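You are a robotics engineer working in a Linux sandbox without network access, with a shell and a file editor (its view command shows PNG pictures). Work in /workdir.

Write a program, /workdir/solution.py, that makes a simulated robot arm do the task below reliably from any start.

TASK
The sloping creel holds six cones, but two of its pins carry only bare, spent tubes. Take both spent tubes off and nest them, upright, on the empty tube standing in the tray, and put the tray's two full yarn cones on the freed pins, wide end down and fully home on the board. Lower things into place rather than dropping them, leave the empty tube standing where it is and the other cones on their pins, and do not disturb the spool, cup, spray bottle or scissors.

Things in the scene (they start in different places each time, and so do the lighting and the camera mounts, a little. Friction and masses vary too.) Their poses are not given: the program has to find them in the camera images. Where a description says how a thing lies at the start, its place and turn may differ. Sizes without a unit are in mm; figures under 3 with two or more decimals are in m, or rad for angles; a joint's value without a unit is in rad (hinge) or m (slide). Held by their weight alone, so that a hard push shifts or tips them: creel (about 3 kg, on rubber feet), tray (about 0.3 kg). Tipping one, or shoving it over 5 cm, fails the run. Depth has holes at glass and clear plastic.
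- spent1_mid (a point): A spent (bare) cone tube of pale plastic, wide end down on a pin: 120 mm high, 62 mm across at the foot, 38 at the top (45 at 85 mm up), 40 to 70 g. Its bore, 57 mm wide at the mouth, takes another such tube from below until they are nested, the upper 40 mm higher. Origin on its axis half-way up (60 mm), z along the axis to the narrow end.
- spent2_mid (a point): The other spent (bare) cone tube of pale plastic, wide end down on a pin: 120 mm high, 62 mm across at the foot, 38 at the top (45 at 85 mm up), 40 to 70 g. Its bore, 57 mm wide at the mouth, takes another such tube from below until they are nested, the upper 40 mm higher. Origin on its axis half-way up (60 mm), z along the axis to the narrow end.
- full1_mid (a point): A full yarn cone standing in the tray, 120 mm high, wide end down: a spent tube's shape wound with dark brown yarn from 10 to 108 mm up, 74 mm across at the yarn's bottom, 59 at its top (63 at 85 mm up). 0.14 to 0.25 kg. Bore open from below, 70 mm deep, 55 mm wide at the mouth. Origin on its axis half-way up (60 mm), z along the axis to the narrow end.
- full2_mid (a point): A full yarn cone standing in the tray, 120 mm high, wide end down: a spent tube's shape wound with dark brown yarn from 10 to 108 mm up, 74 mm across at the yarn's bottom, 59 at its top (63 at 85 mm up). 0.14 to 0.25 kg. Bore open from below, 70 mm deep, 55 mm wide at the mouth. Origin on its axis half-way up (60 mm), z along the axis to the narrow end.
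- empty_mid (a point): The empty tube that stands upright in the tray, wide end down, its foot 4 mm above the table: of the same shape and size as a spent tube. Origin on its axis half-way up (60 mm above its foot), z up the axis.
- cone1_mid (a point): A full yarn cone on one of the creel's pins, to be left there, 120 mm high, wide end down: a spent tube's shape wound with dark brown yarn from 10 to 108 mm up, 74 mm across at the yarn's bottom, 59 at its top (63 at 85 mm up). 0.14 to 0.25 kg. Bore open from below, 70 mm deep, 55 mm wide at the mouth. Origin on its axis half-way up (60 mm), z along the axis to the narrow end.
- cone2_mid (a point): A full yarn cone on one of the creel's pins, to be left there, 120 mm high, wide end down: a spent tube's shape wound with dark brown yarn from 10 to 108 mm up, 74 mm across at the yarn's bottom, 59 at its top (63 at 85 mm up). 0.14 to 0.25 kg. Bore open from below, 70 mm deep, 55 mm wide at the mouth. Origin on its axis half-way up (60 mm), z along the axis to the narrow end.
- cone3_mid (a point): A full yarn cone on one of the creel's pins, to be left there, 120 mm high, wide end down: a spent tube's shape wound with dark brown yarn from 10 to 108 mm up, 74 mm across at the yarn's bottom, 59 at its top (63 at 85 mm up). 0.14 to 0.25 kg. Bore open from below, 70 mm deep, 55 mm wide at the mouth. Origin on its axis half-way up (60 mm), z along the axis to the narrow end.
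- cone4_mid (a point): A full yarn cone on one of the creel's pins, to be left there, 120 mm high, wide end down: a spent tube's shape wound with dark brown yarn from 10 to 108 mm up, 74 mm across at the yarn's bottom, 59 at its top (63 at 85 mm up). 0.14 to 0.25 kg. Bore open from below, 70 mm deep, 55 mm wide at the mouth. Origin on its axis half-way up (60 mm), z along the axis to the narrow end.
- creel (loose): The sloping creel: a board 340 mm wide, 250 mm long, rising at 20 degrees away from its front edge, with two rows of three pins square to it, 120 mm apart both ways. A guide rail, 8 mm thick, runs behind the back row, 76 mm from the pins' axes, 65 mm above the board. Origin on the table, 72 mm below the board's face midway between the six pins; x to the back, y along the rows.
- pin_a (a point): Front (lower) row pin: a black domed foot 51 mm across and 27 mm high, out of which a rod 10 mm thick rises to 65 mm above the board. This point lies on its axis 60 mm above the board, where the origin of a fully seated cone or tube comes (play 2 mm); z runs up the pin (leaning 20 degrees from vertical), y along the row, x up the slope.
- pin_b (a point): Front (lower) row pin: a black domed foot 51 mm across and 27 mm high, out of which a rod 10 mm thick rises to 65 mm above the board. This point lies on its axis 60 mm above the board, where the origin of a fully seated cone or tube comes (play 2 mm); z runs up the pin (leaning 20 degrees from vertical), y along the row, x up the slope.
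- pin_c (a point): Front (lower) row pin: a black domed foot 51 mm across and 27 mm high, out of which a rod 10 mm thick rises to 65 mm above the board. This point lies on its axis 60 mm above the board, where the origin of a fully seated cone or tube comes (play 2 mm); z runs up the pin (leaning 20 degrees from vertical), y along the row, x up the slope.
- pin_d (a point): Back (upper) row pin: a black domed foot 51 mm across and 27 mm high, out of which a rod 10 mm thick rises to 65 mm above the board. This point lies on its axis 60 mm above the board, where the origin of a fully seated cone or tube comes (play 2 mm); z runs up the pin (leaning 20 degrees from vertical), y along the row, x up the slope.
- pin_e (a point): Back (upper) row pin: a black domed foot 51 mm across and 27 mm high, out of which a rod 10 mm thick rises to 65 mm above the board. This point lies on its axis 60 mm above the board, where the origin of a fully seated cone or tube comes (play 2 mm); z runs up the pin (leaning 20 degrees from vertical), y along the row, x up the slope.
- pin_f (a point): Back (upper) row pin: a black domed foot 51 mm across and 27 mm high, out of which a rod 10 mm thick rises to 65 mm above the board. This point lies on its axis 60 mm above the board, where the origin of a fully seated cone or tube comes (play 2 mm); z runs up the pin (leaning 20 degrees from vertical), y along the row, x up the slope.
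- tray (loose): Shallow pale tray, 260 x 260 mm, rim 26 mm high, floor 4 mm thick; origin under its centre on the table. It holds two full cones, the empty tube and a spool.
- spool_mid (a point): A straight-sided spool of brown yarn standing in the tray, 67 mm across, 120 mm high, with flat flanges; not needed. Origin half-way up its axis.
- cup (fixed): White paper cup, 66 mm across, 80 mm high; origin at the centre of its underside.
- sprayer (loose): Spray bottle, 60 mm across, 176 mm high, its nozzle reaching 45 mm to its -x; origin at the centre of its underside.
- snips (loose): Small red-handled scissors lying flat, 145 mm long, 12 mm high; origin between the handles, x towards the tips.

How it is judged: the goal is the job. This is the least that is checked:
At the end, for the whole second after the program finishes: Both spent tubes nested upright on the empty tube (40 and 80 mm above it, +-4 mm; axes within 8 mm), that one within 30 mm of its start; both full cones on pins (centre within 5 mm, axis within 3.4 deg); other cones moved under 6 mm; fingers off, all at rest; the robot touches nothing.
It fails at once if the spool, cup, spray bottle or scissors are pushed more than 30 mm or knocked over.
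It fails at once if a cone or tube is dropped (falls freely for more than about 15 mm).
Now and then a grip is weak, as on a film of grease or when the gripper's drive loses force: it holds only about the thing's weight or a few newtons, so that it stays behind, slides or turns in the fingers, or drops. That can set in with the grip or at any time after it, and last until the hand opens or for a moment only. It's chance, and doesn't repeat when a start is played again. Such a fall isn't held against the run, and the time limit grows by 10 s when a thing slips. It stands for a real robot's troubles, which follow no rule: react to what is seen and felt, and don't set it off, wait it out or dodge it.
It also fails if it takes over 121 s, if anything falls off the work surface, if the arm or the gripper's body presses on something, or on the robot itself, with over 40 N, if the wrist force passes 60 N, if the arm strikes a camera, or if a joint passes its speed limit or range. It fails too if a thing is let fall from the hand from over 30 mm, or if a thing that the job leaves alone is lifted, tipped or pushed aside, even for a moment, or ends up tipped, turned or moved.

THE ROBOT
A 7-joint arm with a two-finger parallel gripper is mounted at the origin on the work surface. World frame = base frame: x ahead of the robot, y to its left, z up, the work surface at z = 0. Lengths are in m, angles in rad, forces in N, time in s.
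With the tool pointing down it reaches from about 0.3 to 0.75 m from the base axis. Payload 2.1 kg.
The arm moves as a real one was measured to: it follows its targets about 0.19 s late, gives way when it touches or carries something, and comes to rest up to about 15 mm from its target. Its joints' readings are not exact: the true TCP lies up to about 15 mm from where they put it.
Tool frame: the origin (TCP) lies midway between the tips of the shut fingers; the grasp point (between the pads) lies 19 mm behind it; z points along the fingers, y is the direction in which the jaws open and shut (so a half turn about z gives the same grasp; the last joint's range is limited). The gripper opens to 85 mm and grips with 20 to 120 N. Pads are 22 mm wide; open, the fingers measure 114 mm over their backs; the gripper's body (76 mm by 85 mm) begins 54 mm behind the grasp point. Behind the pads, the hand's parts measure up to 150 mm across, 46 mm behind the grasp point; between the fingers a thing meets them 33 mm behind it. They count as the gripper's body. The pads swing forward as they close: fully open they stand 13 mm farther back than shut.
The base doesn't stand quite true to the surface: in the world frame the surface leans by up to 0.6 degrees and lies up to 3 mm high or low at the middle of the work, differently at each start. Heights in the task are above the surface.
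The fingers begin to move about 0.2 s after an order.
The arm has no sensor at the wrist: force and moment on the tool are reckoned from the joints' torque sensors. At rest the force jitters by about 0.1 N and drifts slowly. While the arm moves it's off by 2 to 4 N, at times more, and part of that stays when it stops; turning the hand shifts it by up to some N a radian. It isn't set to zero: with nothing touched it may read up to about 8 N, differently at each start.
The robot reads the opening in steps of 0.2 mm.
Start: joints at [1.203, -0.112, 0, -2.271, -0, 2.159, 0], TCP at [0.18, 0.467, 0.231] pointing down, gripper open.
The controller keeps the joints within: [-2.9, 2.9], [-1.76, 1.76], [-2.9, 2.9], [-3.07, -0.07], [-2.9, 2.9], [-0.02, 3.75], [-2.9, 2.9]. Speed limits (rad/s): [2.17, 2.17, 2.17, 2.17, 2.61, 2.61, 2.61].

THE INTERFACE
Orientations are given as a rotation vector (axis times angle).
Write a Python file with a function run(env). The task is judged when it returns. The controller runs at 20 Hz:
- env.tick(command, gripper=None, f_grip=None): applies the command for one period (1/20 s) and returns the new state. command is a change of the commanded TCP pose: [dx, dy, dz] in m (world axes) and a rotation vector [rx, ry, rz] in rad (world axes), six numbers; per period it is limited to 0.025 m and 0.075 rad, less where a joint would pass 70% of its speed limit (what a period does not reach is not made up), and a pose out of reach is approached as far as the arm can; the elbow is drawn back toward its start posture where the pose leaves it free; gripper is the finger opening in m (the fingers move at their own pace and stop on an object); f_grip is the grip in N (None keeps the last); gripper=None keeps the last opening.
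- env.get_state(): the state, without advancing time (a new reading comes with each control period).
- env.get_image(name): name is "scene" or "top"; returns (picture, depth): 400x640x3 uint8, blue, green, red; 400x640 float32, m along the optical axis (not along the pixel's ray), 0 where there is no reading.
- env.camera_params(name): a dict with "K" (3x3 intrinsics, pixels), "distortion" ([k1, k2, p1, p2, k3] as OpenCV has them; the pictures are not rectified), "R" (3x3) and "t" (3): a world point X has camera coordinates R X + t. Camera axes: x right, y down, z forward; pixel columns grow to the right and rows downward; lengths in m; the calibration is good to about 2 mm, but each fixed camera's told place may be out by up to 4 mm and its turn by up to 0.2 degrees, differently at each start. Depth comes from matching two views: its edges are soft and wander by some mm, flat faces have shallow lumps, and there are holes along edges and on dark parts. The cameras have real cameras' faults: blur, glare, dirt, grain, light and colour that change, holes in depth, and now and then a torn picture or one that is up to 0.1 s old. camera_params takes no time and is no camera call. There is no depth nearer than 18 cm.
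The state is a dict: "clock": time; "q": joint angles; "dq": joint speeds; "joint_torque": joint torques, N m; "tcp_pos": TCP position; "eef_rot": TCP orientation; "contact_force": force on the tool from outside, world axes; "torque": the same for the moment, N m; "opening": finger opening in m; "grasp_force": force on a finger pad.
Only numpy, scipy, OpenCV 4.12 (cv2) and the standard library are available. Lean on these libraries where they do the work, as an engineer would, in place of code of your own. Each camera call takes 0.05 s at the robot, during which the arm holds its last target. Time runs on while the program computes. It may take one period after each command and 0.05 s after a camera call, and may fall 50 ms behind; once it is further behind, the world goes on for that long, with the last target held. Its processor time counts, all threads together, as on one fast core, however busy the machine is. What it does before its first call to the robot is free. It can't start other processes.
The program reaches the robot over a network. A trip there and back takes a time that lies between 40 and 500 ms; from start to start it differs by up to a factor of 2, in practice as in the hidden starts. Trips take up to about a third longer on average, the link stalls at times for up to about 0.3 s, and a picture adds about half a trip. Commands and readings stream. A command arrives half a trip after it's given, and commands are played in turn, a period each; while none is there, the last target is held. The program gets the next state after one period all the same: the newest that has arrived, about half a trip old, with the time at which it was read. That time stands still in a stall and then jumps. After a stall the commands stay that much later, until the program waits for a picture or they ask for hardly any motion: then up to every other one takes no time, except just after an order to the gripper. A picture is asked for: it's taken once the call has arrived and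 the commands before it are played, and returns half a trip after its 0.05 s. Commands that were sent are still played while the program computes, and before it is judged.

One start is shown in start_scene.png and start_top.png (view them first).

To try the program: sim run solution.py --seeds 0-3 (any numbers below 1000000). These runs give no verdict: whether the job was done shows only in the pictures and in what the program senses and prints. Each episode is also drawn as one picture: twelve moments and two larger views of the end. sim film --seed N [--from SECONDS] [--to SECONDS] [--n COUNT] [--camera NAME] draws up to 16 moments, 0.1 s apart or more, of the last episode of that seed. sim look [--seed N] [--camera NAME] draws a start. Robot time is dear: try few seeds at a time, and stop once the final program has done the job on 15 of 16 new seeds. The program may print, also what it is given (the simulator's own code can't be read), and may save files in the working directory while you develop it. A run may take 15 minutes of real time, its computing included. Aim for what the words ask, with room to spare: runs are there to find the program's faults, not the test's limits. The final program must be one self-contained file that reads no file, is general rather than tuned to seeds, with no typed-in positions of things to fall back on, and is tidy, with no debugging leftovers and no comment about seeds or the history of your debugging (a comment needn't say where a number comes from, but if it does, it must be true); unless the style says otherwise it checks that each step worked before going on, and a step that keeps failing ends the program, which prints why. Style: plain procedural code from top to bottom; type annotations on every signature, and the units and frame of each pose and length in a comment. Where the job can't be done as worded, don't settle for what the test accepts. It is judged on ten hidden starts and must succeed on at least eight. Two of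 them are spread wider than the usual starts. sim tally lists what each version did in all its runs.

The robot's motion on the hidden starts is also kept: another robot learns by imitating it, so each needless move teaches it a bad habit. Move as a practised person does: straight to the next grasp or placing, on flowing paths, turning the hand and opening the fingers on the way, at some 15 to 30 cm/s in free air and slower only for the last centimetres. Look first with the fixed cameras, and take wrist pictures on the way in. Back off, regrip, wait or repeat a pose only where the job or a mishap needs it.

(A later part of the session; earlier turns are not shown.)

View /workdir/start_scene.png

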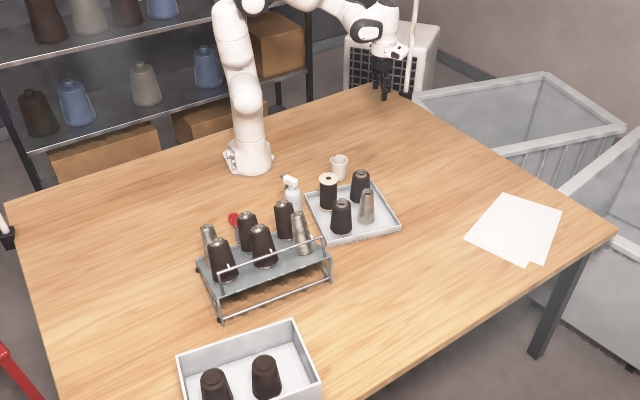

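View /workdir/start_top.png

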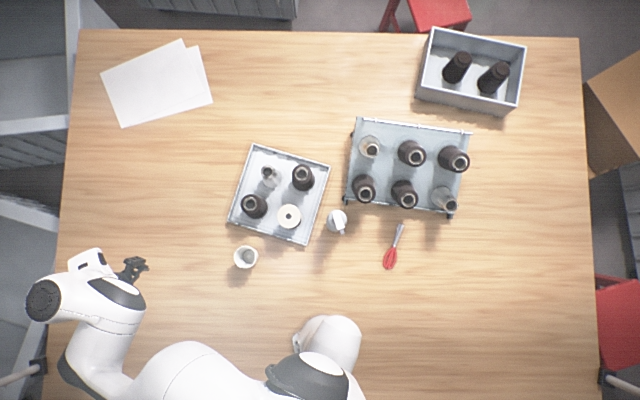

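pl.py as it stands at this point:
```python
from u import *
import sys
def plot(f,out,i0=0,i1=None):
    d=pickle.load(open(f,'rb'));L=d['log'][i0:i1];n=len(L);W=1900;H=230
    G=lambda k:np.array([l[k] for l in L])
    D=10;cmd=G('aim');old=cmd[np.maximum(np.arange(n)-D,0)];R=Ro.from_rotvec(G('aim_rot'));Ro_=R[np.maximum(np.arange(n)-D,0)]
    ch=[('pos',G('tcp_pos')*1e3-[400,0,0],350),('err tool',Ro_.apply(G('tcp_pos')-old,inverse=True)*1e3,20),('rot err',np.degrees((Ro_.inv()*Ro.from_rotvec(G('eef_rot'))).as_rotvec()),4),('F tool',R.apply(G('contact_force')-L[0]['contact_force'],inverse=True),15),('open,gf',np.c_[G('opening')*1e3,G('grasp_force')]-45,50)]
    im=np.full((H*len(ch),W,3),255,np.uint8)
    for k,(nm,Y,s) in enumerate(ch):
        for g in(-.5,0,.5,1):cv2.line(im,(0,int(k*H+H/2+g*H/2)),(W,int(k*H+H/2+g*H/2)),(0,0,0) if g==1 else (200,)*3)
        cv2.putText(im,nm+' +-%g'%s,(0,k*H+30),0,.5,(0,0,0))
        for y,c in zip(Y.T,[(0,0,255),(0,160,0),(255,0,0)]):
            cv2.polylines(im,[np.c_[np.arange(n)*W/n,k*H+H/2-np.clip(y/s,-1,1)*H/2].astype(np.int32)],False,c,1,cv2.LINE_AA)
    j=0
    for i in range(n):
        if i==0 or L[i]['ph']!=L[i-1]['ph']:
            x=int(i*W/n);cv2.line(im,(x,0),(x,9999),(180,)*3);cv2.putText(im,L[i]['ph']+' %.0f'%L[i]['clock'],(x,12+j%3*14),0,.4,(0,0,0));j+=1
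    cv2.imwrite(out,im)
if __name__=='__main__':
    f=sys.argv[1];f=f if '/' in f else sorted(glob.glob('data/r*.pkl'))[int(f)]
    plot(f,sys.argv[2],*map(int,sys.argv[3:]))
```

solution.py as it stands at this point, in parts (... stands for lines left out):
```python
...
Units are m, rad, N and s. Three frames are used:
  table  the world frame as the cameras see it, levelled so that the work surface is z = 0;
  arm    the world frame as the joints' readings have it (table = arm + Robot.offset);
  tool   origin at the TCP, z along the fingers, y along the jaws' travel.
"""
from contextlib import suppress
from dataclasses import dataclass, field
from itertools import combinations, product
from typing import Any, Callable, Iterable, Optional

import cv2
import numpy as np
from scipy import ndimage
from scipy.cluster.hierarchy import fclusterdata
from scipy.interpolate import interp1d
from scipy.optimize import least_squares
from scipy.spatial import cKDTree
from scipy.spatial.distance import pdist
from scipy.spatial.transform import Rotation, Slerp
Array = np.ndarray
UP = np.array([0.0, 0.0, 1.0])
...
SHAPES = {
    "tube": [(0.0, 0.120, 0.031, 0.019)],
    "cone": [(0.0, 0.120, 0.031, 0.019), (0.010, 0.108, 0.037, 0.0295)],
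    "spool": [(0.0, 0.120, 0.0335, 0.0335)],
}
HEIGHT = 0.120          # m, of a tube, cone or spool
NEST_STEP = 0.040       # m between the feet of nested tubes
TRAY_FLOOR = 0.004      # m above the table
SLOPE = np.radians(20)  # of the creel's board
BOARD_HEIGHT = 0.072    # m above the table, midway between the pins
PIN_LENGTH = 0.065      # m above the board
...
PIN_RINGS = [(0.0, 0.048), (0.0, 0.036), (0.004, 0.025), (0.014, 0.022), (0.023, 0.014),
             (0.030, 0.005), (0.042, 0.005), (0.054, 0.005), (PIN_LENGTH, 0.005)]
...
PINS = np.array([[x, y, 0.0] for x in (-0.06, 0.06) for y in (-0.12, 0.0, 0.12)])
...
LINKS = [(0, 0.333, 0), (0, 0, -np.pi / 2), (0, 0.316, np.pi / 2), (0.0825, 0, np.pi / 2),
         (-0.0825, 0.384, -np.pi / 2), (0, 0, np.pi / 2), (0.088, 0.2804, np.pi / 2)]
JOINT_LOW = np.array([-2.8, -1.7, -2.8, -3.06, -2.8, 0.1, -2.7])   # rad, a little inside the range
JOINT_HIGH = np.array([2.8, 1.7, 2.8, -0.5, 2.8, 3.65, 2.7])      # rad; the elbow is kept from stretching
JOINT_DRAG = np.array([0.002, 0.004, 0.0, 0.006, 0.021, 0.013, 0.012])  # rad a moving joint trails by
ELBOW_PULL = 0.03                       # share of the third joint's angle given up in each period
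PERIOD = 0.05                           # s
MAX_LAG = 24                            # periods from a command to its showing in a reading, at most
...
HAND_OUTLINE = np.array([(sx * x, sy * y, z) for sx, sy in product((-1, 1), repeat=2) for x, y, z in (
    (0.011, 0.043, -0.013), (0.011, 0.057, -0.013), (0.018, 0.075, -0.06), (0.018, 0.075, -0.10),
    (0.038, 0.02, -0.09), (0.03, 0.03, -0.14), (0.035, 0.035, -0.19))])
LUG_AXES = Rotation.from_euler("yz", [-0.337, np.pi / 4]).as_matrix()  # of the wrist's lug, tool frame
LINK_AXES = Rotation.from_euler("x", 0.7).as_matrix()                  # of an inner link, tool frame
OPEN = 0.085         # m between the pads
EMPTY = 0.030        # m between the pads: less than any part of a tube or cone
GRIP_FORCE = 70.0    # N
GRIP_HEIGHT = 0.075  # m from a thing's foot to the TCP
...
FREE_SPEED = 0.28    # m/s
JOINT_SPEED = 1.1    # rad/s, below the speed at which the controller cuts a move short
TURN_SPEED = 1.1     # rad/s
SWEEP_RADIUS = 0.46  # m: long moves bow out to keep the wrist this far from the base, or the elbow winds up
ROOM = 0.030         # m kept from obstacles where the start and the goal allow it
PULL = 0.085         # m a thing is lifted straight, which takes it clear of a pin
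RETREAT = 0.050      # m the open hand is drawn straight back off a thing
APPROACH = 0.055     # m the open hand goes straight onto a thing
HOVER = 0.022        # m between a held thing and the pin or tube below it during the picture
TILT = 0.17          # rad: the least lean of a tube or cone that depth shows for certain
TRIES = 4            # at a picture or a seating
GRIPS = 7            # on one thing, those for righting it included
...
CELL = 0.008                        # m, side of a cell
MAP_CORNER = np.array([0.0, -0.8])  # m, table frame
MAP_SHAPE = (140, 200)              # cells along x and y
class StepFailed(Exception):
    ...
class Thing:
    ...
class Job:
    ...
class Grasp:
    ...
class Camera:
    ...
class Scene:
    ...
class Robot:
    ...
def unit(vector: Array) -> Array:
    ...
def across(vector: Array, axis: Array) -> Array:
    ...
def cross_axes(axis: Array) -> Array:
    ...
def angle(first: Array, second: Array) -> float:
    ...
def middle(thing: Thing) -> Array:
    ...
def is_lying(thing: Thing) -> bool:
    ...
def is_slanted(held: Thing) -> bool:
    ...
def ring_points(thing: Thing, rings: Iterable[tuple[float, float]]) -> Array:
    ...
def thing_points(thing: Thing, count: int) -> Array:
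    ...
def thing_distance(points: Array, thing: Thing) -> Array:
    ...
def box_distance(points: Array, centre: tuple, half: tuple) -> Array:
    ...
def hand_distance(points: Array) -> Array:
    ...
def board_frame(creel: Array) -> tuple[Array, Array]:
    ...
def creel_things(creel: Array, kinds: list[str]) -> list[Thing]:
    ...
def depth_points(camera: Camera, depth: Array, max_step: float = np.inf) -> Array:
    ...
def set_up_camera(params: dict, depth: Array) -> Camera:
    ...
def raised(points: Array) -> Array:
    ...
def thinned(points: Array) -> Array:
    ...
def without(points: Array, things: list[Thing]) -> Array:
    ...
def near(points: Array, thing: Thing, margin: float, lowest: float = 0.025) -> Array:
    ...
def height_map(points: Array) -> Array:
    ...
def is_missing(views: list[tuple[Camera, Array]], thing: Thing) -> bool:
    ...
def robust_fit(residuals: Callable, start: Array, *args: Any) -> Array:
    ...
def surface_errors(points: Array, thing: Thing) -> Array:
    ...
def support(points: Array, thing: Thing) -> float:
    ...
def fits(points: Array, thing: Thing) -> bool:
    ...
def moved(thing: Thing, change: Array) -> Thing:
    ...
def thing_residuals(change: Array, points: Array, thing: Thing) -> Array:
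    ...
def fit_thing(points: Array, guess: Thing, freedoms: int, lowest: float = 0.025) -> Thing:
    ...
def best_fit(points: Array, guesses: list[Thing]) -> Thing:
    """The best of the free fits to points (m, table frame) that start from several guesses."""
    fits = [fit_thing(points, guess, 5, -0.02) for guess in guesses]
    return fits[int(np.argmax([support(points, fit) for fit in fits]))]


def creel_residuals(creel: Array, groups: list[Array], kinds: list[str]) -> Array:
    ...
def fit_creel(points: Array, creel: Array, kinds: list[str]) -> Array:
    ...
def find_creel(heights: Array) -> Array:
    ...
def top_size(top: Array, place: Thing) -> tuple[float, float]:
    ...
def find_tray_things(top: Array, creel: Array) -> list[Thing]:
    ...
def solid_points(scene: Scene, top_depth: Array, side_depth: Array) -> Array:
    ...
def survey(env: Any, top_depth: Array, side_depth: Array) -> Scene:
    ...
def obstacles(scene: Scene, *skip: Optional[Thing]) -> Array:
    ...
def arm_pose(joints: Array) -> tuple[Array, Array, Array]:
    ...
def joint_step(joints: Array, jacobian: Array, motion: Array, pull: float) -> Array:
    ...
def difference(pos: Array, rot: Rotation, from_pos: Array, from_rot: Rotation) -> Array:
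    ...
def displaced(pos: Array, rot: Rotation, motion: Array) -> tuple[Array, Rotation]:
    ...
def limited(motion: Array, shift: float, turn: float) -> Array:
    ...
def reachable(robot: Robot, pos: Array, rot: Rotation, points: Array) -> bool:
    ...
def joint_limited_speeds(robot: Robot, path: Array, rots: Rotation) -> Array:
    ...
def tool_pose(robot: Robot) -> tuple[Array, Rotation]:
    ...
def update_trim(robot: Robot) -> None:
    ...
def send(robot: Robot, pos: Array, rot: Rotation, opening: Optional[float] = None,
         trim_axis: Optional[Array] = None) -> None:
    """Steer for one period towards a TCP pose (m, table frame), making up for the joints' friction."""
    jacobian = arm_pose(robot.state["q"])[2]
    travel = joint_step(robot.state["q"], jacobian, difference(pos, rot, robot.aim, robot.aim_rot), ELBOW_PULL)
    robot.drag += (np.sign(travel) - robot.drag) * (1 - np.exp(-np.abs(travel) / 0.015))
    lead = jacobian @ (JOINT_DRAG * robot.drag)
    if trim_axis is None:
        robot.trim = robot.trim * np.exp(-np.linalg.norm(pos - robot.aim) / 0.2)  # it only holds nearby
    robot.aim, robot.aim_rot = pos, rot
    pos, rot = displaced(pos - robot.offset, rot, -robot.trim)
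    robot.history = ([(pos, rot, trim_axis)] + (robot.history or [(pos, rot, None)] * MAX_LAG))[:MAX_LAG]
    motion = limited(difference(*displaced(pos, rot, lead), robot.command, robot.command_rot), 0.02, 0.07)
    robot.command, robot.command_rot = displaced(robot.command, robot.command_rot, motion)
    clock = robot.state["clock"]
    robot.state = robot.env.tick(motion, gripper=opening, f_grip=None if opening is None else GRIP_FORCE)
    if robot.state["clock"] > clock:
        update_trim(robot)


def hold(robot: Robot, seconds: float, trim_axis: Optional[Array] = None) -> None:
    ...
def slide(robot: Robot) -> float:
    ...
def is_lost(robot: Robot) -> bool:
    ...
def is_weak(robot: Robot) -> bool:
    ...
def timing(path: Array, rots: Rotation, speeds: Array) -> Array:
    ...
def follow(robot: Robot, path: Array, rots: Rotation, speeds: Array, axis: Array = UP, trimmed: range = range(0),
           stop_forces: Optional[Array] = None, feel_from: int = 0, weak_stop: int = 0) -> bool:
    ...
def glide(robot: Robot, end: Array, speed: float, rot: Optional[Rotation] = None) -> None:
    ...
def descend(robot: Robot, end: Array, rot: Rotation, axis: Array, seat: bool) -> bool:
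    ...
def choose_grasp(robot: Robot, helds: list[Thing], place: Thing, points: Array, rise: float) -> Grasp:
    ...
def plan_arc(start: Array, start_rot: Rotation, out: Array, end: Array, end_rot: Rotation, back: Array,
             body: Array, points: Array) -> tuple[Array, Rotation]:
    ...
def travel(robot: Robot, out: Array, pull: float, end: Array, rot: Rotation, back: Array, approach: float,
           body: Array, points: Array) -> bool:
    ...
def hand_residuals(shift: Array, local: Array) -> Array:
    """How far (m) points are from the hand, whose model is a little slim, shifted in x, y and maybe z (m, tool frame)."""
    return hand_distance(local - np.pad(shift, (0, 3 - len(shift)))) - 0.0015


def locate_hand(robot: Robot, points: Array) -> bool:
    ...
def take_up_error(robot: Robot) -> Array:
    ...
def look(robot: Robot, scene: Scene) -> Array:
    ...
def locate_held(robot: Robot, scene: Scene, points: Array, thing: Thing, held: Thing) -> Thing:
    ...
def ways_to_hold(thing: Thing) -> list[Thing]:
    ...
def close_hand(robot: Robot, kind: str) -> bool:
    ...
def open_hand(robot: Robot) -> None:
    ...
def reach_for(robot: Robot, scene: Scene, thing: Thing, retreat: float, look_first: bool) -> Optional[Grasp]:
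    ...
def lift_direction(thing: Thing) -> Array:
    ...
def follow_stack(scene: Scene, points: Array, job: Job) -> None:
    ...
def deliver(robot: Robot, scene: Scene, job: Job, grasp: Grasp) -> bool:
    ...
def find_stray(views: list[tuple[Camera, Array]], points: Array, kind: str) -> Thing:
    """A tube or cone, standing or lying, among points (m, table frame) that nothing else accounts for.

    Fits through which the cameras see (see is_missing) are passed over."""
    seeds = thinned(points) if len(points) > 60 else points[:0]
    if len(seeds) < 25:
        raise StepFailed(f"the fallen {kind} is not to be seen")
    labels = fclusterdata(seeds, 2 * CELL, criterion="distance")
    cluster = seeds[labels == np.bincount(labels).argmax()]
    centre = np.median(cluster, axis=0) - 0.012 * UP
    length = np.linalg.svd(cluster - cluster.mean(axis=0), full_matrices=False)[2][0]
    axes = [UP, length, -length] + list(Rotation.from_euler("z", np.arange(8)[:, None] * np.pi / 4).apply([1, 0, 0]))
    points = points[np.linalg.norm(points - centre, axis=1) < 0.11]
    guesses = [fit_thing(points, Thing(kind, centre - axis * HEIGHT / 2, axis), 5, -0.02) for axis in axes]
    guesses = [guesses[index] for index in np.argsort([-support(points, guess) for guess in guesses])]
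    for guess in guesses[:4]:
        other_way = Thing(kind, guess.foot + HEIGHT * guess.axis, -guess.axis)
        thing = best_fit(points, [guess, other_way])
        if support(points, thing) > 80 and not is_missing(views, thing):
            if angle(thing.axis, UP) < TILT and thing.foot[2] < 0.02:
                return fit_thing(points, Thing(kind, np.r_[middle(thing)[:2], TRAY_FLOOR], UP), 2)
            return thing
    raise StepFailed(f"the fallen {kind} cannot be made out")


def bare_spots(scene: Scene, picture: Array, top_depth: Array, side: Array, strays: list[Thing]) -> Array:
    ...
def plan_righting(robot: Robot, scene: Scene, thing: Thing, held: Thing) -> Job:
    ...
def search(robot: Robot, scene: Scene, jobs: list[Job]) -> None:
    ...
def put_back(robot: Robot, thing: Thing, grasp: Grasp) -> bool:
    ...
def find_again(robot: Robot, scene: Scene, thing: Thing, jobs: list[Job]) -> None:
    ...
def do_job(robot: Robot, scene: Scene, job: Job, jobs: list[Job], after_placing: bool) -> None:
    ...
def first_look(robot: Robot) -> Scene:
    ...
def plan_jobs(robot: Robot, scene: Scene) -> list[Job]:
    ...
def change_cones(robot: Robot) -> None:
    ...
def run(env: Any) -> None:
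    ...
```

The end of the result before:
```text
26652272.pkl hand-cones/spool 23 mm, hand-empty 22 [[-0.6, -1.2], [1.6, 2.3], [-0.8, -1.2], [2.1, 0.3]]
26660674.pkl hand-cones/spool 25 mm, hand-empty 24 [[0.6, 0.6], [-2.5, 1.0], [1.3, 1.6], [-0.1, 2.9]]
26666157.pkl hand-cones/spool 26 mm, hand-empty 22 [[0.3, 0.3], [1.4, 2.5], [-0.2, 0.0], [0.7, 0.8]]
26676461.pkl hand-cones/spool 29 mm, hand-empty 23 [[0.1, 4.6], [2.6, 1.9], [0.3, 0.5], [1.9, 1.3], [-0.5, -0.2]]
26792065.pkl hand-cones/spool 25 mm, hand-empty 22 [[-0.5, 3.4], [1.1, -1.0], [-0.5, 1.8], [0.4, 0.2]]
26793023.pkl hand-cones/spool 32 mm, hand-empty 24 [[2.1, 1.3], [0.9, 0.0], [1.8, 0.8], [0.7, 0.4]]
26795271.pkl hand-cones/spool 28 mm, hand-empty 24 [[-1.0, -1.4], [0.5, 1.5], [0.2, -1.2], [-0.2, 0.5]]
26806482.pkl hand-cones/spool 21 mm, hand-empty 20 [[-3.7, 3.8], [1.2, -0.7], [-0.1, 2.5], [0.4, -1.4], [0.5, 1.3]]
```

```bash
cd /workdir && python3 - <<'E'
s=open('solution.py').read()
def rep(a,b):
    global s
    assert s.count(a)==1,a
    s=s.replace(a,b)
rep('''    fits = [fit_thing(points, guess, 5, -0.02) for guess in guesses]
    return fits[int(np.argmax([support(points, fit) for fit in fits]))]''','''    fitted = [fit_thing(points, guess, 5, -0.02) for guess in guesses]
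    return max(fitted, key=partial(support, points))''')
rep('from itertools import','from functools import partial\nfrom itertools import')
rep('''    travel = joint_step(robot.state["q"], jacobian, difference(pos, rot, robot.aim, robot.aim_rot), ELBOW_PULL)
    robot.drag += (np.sign(travel) - robot.drag) * (1 - np.exp(-np.abs(travel) / 0.015))''','''    step = joint_step(robot.state["q"], jacobian, difference(pos, rot, robot.aim, robot.aim_rot), ELBOW_PULL)
    robot.drag += (np.sign(step) - robot.drag) * (1 - np.exp(-np.abs(step) / 0.015))''')
rep('''    seeds = thinned(points) if len(points) > 60 else points[:0]
    if len(seeds) < 25:''','''    samples = thinned(points) if len(points) > 60 else points[:0]
    if len(samples) < 25:''')
rep('fclusterdata(seeds,','fclusterdata(samples,');rep('cluster = seeds[','cluster = samples[')
rep('How far (m) points are from the hand, whose model is a little slim, shifted in x, y and maybe z (m, tool frame).','How far (m) points are from the hand (its model is a little slim), shifted in x, y, maybe z (m, tool frame).')
open('solution.py','w').write(s)
import ast,re
t=ast.parse(s)
for n in ast.walk(t):
    if isinstance(n,ast.FunctionDef):
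        if n.returns is None or any(a.annotation is None for a in n.args.args):print('unannotated',n.name)
        if len(re.findall(r'\b'+n.name+r'\b',s))<2:print('unused',n.name)
        used={x.id for x in ast.walk(n) if isinstance(x,ast.Name) and isinstance(x.ctx,ast.Load)}
        for a in n.args.args:
            if a.arg not in used:print('unused arg',n.name,a.arg)
        for x in ast.walk(n):
            if isinstance(x,ast.Name) and isinstance(x.ctx,ast.Store) and x.id not in used and x.id!='_':print('unused var',n.name,x.id)
for c in re.findall(r'^([A-Z_]+) =',s,re.M):
    if len(re.findall(r'\b'+c+r'\b',s))<2:print('unused',c)
print([i+1 for i,l in enumerate(s.split('\n')) if len(l)>120], re.findall('seed|DBG|debug|lambda',s))
E
sim run solution.py --seeds 28-31
```

```text
unused run
[] []
seed 28: ran (69.19 s, 1.88 s of it while the program computed)
  peaks (forces smoothed over 0.04 s; joint_speed as a share of its limit): {'wrist_N': 30.72, 'joint_speed': 0.42}
  printed:
    the grip on the cone is weak
    the hand missed the cone
    the hand missed the cone
    the hand missed the cone
    the hand missed the cone
    the hand missed the cone
    the hand missed the cone
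    Stopped: the cone could not be brought to its place in 7 grips.
seed 29: ran (59.08 s, 1.49 s of it while the program computed)
  peaks (forces smoothed over 0.04 s; joint_speed as a share of its limit): {'wrist_N': 13.36, 'joint_speed': 0.34}
  printed:
    the grip on the cone is weak
    the cone slipped out of the fingers
    the grip on the cone is weak
    Done: both spent tubes are nested and both full cones are on their pins.
seed 30: ran (41.83 s, 1.19 s of it while the program computed)
  peaks (forces smoothed over 0.04 s; joint_speed as a share of its limit): {'wrist_N': 9.88, 'joint_speed': 0.43}
  printed:
    Done: both spent tubes are nested and both full cones are on their pins.
seed 31: ran (46.22 s, 1.19 s of it while the program computed)
  peaks (forces smoothed over 0.04 s; joint_speed as a share of its limit): {'wrist_N': 11.54, 'joint_speed': 0.35}
  printed:
    Done: both spent tubes are nested and both full cones are on their pins.
seed 28 drawn, picture: /workdir/pics/film_58_28.png
seed 29 drawn, picture: /workdir/pics/film_58_29.png
seed 30 drawn, picture: /workdir/pics/film_58_30.png
seed 31 drawn, picture: /workdir/pics/film_58_31.png
4 run
```

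View /workdir/pics/film_58_28.png

View /workdir/pics/film_58_29.png

```bash
cd /workdir && sim tally | tail -2
```

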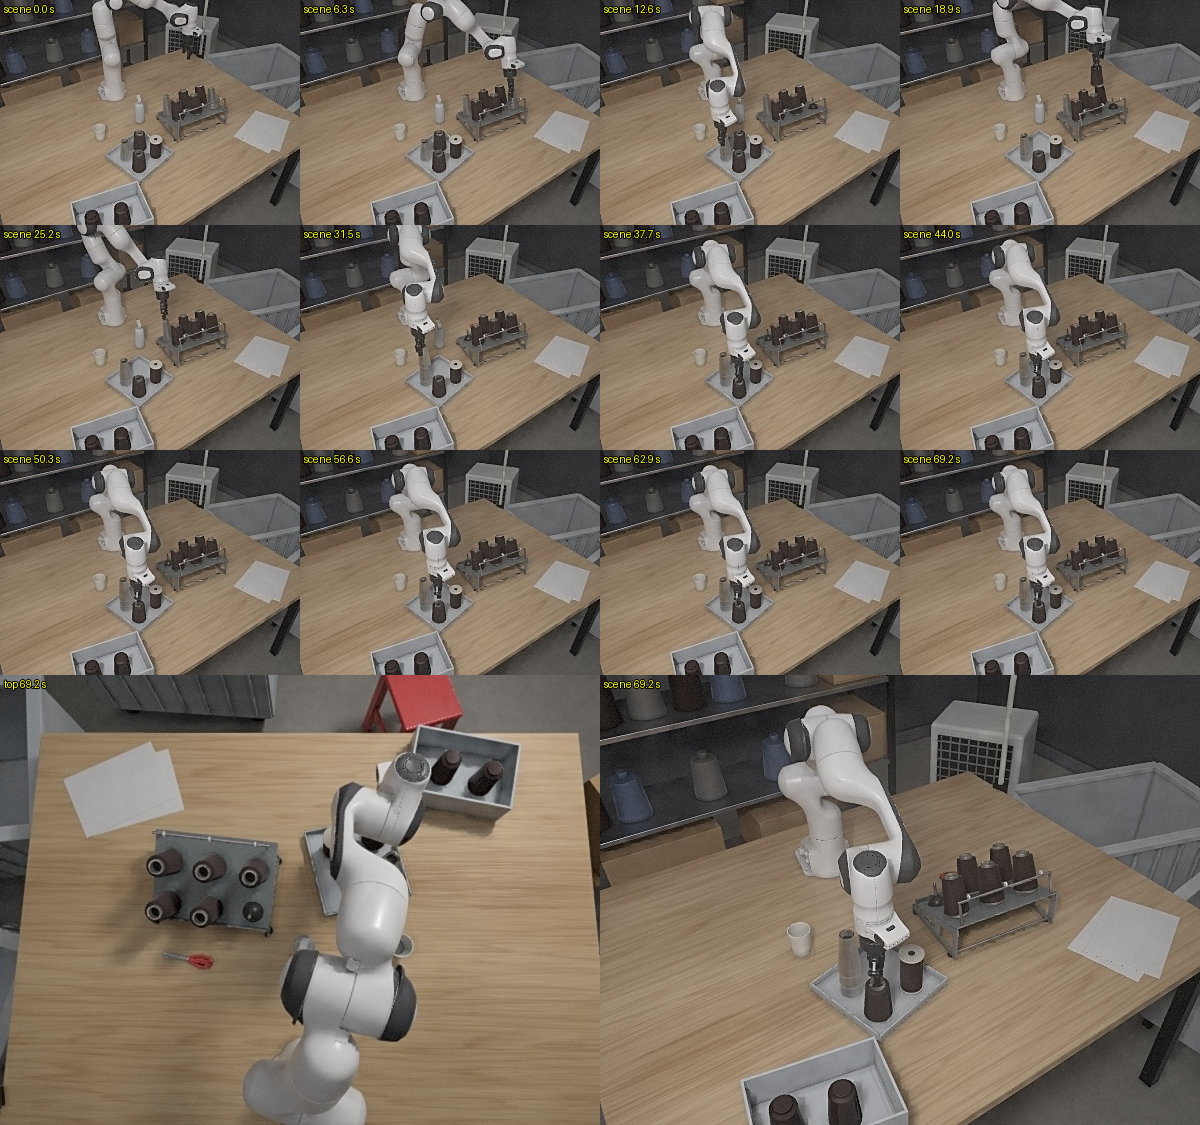

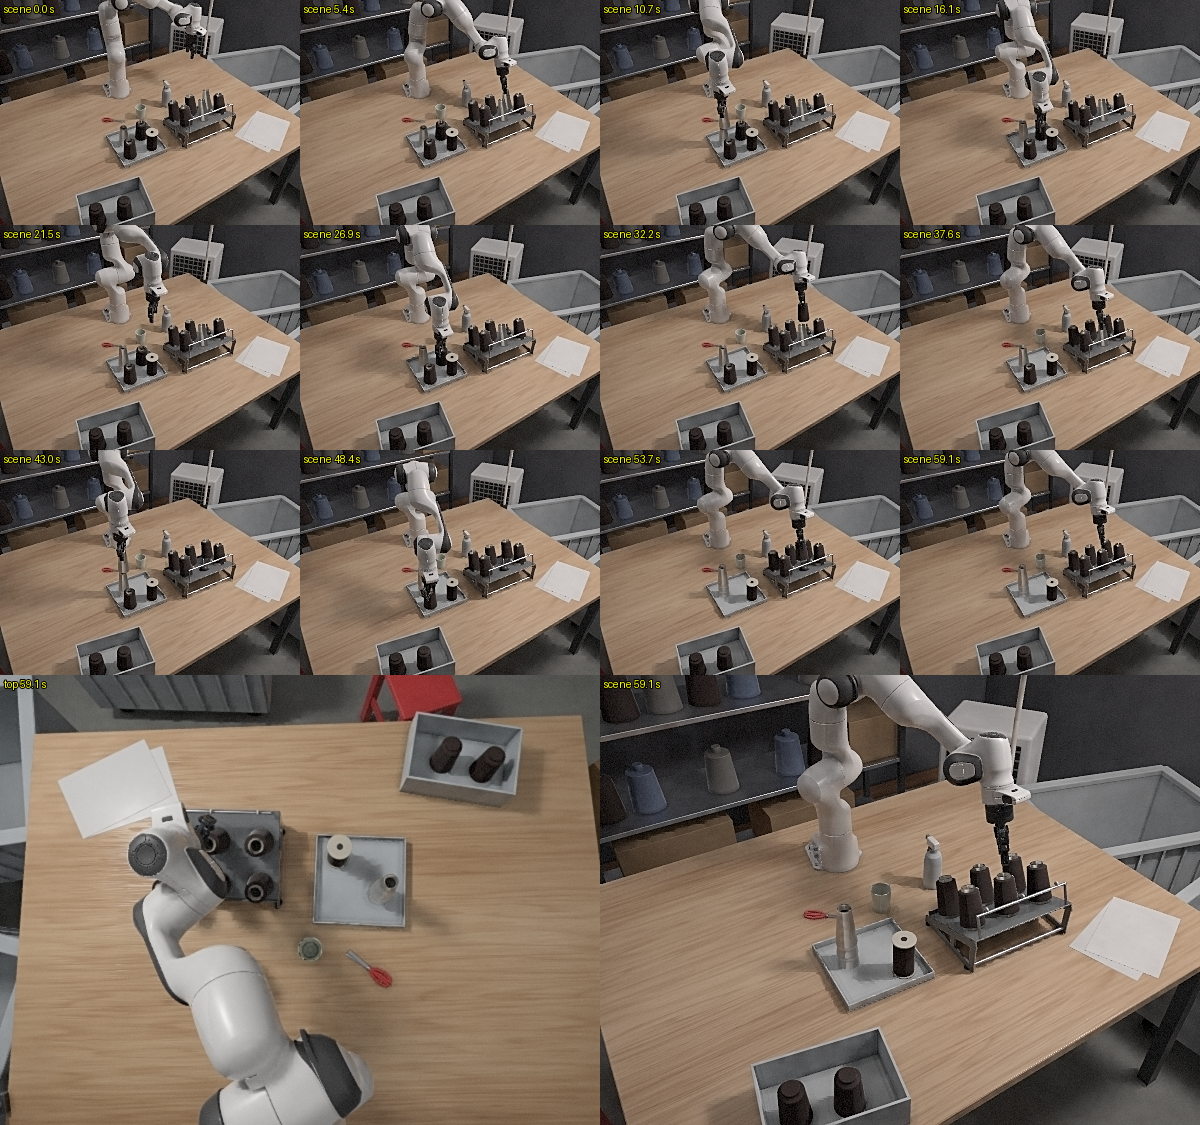

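```text
version 20, dev.py: 8 runs, on seeds 20-27; peak wrist force 17 N, highest fall 0 mm, largest shift of a thing to be left alone 6 mm
version 21, solution.py as it stands: 4 runs, on seeds 28-31; peak wrist force 31 N, highest fall 0 mm, largest shift of a thing to be left alone 3 mm
```

```bash
cd /workdir && sim film --seed 28 --from 33 --to 48 --n 16 --camera scene
```

```text
picture: /workdir/pics/part_1_28.png
```

View /workdir/pics/part_1_28.png

```bash
cd /workdir && cat solution.py tail.py > dev.py; sim run dev.py --seeds 28
```

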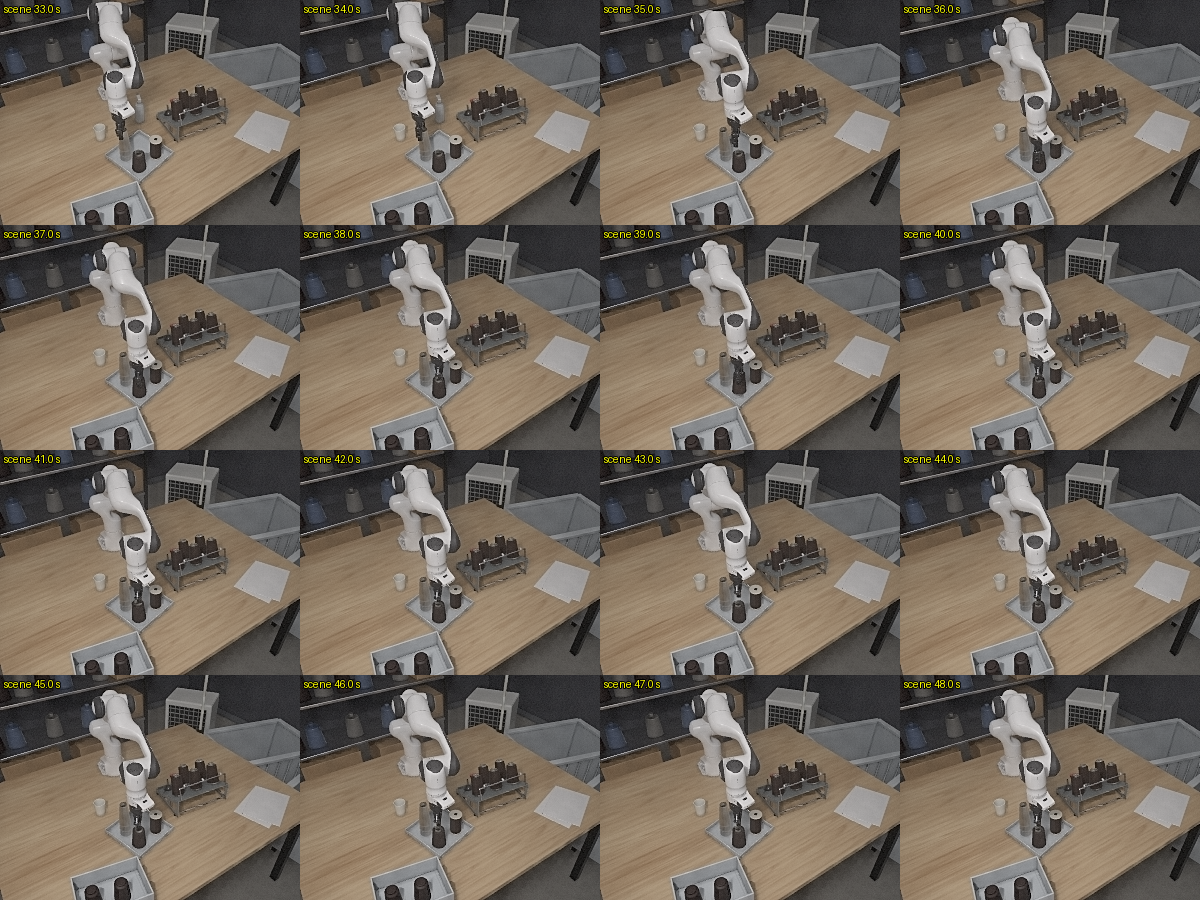

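```text
seed 28: ran (46.79 s, 1.33 s of it while the program computed)
  peaks (forces smoothed over 0.04 s; joint_speed as a share of its limit): {'wrist_N': 21.2, 'joint_speed': 0.42}
  printed:
      6.0 grip tube True err [ 1.6  0.1 -1.6] w 44.5 f 71 yaw 49
      10.3 stack [-1.   0.7  0. ]
      10.3 held [ 6.8 -1.2 76.6] [ -0.  -0. -57.] was [ 0.   0.  76.6] off [-5.9 10.3 -1.4] w 44.0
      12.5 seat False err [0.4 0.7 0.4] over 7.5
      16.1 grip cone True err [1.  0.6 2.1] w 59.8 f 74 yaw 60
      20.2 held [-5.8  0.3 72.9] [ -0.  -0. -57.] was [ 0.   0.  72.9] off [-8.9  7.6 -2.3] w 59.5
      22.4 seat False err [ 1.   0.7 -0.8] over 10.2
      26.6 grip tube True err [-1.8 -2.6 -2.8] w 43.1 f 70 yaw 49
      30.2 stack [-0.1  0.1  0. ]
      30.2 held [ 8.7 -1.7 77.8] [ -0.  -0. -57.] was [ 0.   0.  77.8] off [-3.3  9.7 -2.3] w 43.1
      32.8 seat False err [ 0.   1.7 -1.6] over 11.8
      36.7 grip cone True err [0.2 1.1 0.4] w 59.5 f 75 yaw 50
      40.5 held [ 0.8 -0.2 74.6] [ -0.  -0. -57.] was [ 0.   0.  74.6] off [-8.8  5.3 -3.9] w 59.4
      42.4 seat False err [ -1.1   2.1 -10.7] over 4.8
    Done: both spent tubes are nested and both full cones are on their pins.
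    data/r1799227421424.pkl
seed 28 drawn, picture: /workdir/pics/film_59_28.png
1 run
```

```bash
cd /workdir && python3 pl.py -1 p.png && python3 - <<'E'
import cv2,numpy as np
a=cv2.imread('pics/film_58_28.png');b=cv2.imread('pics/film_59_28.png')
z=lambda c:cv2.resize(c,(800,800),interpolation=cv2.INTER_CUBIC)
cv2.imwrite('z.png',np.hstack([z(a[900:1040,810:950]),z(b[820:980,900:1060])]))
E
```

View /workdir/z.png

View /workdir/p.png

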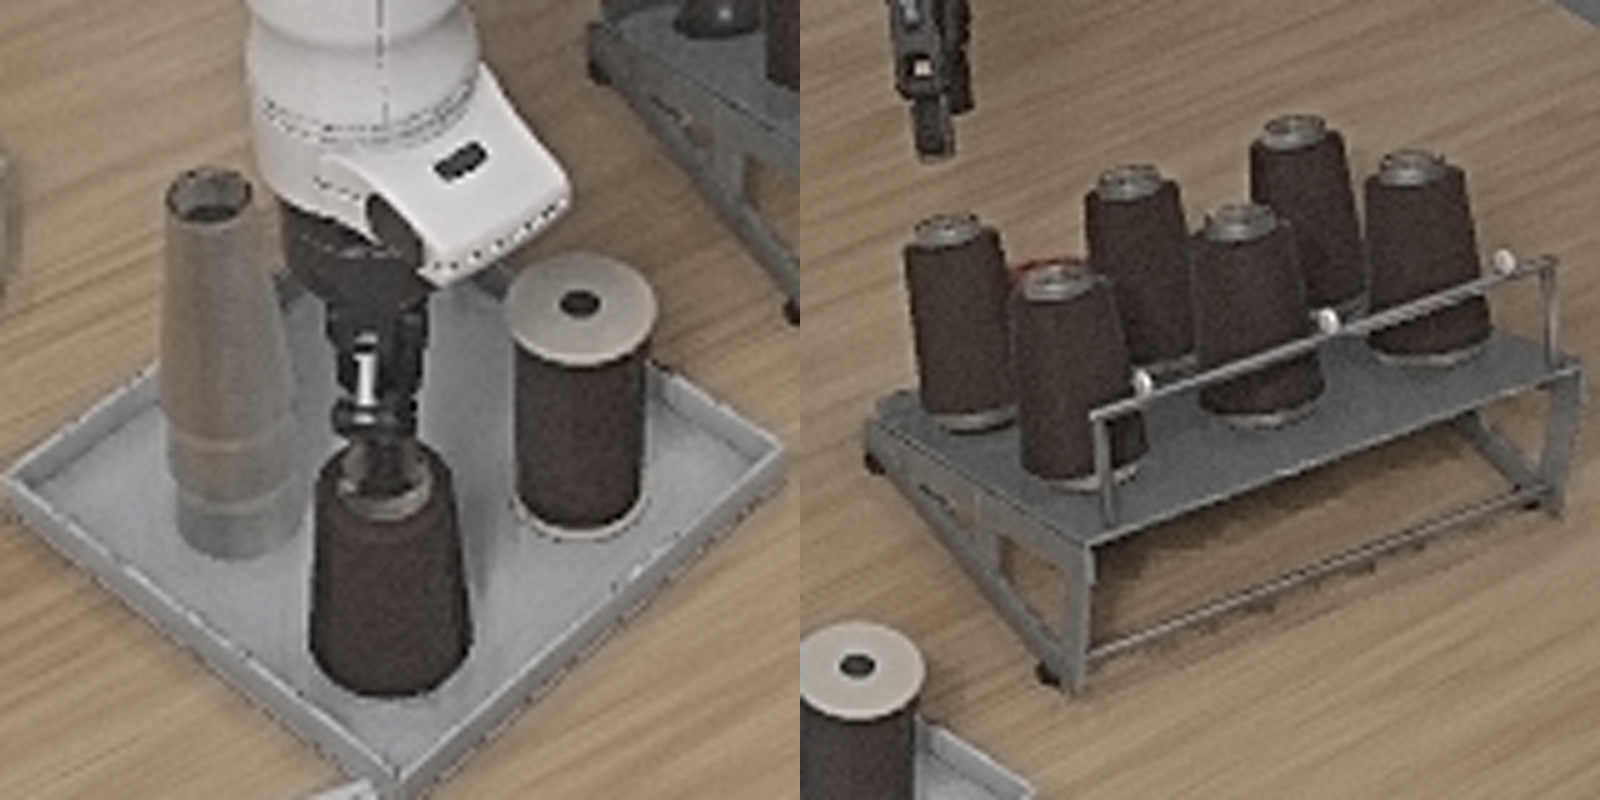

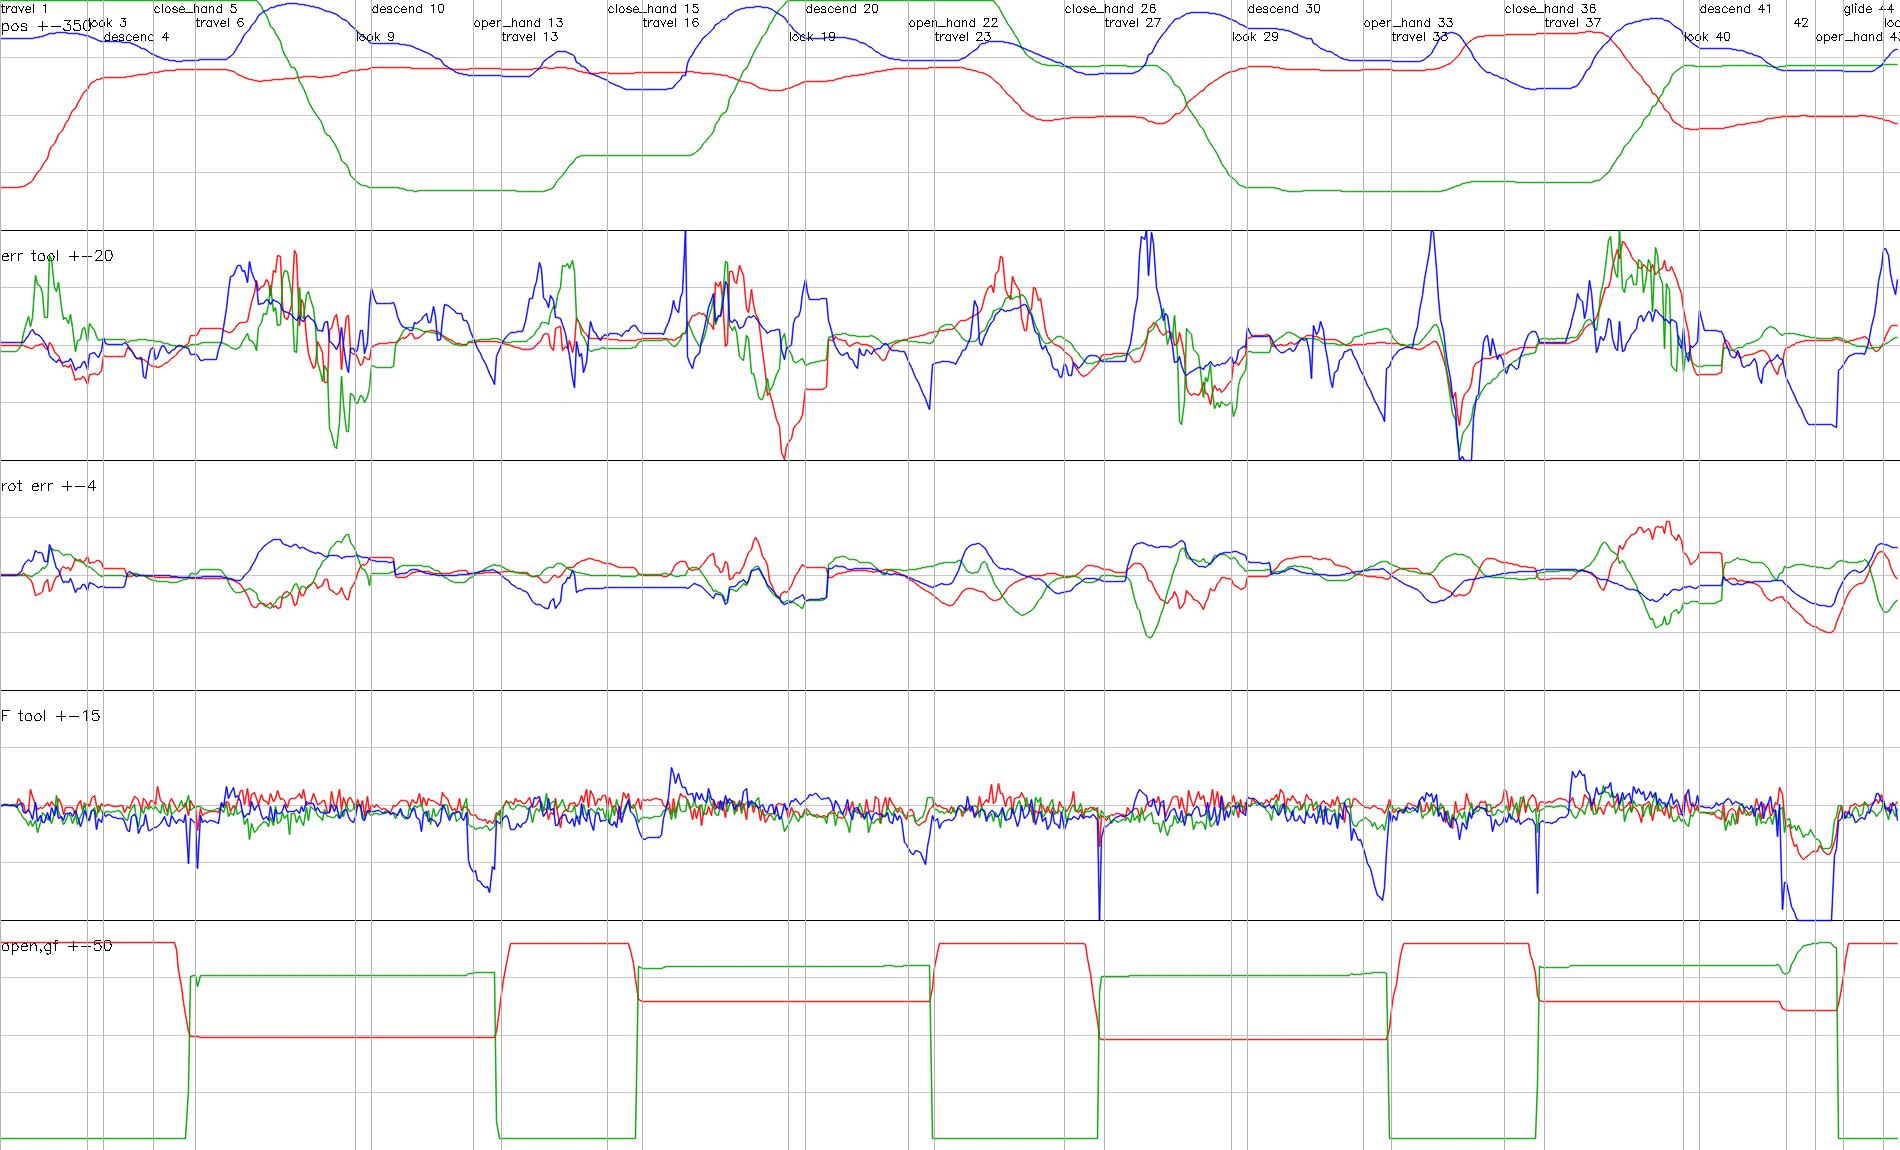

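```bash
cd /workdir && cat ed.py droptail.py; python3 - <<'E'
import pickle,glob,numpy as np
for f in sorted(glob.glob('data/r*.pkl'))[-9:]:
    L=pickle.load(open(f,'rb'))['log'];o=np.array([l['opening'] for l in L]);print(o[:20].min(),o.max(),[L[i]['lag'] for i in range(60,len(L),80)])
E
```

```text
s=open('solution.py').read()
def rep(a,b):
    global s
    assert s.count(a)==1,(s.count(a),a);s=s.replace(a,b)
def fn(name,new):
    global s
    i=s.index('def '+name+'(');j=s.find('\n\n\n',i);j=len(s)-1 if j<0 else j
    s=s[:i]+new.strip('\n')+s[j:] if new else s[:i]+s[j+3:]
def save():open('solution.py','w').write(s)

# dev only: let go of the n-th carried thing part-way, to exercise the recovery
_send=send;_cnt=dict(n=0,t=-1,start=None)
_dl=deliver
def deliver(robot,scene,job,grasp):
    _cnt['n']+=1;_cnt['start']=grasp.pos;_cnt['goal']=job.place.foot
    return _dl(robot,scene,job,grasp)
def send(robot,pos,rot,opening=None,trim_axis=None):
    if _cnt['n']==DROP_N and robot.width and _cnt['t']<0 and np.linalg.norm((pos-_cnt['start'])[:2])>DROP_F*np.linalg.norm((_cnt['goal']-_cnt['start'])[:2]):
        _cnt['t']=0;opening=robot.width+.008;_p('FORCED DROP')
    elif _cnt['t']>=0:
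        _cnt['t']+=1
        if _cnt['t']==6:opening=0.
    _send(robot,pos,rot,opening,trim_axis)
0.085405 0.085405 [7, 10, 10, 9, 9, 9, 8, 8, 9, 10]
0.085405 0.085405 [12, 11, 11, 11, 10, 13, 13, 13, 12]
0.085405 0.085405 [9, 10, 9, 10, 9, 9, 9, 9, 10, 9]
0.085405 0.085405 [11, 13, 13, 12, 13, 12, 13, 13, 12, 12]
0.085405 0.085405 [8, 9, 9, 9, 9, 9, 9, 9, 9]
0.085405 0.085405 [10, 11, 10, 11, 10, 10, 10, 10, 11, 10]
0.085405 0.085405 [10, 11, 11, 13, 11, 11, 12, 12, 11, 11]
0.085405 0.085405 [9, 10, 10, 10, 10, 10, 10, 11, 13, 10]
0.085405 0.085405 [10, 10, 10, 10, 10, 10, 10, 11, 11, 11]
```

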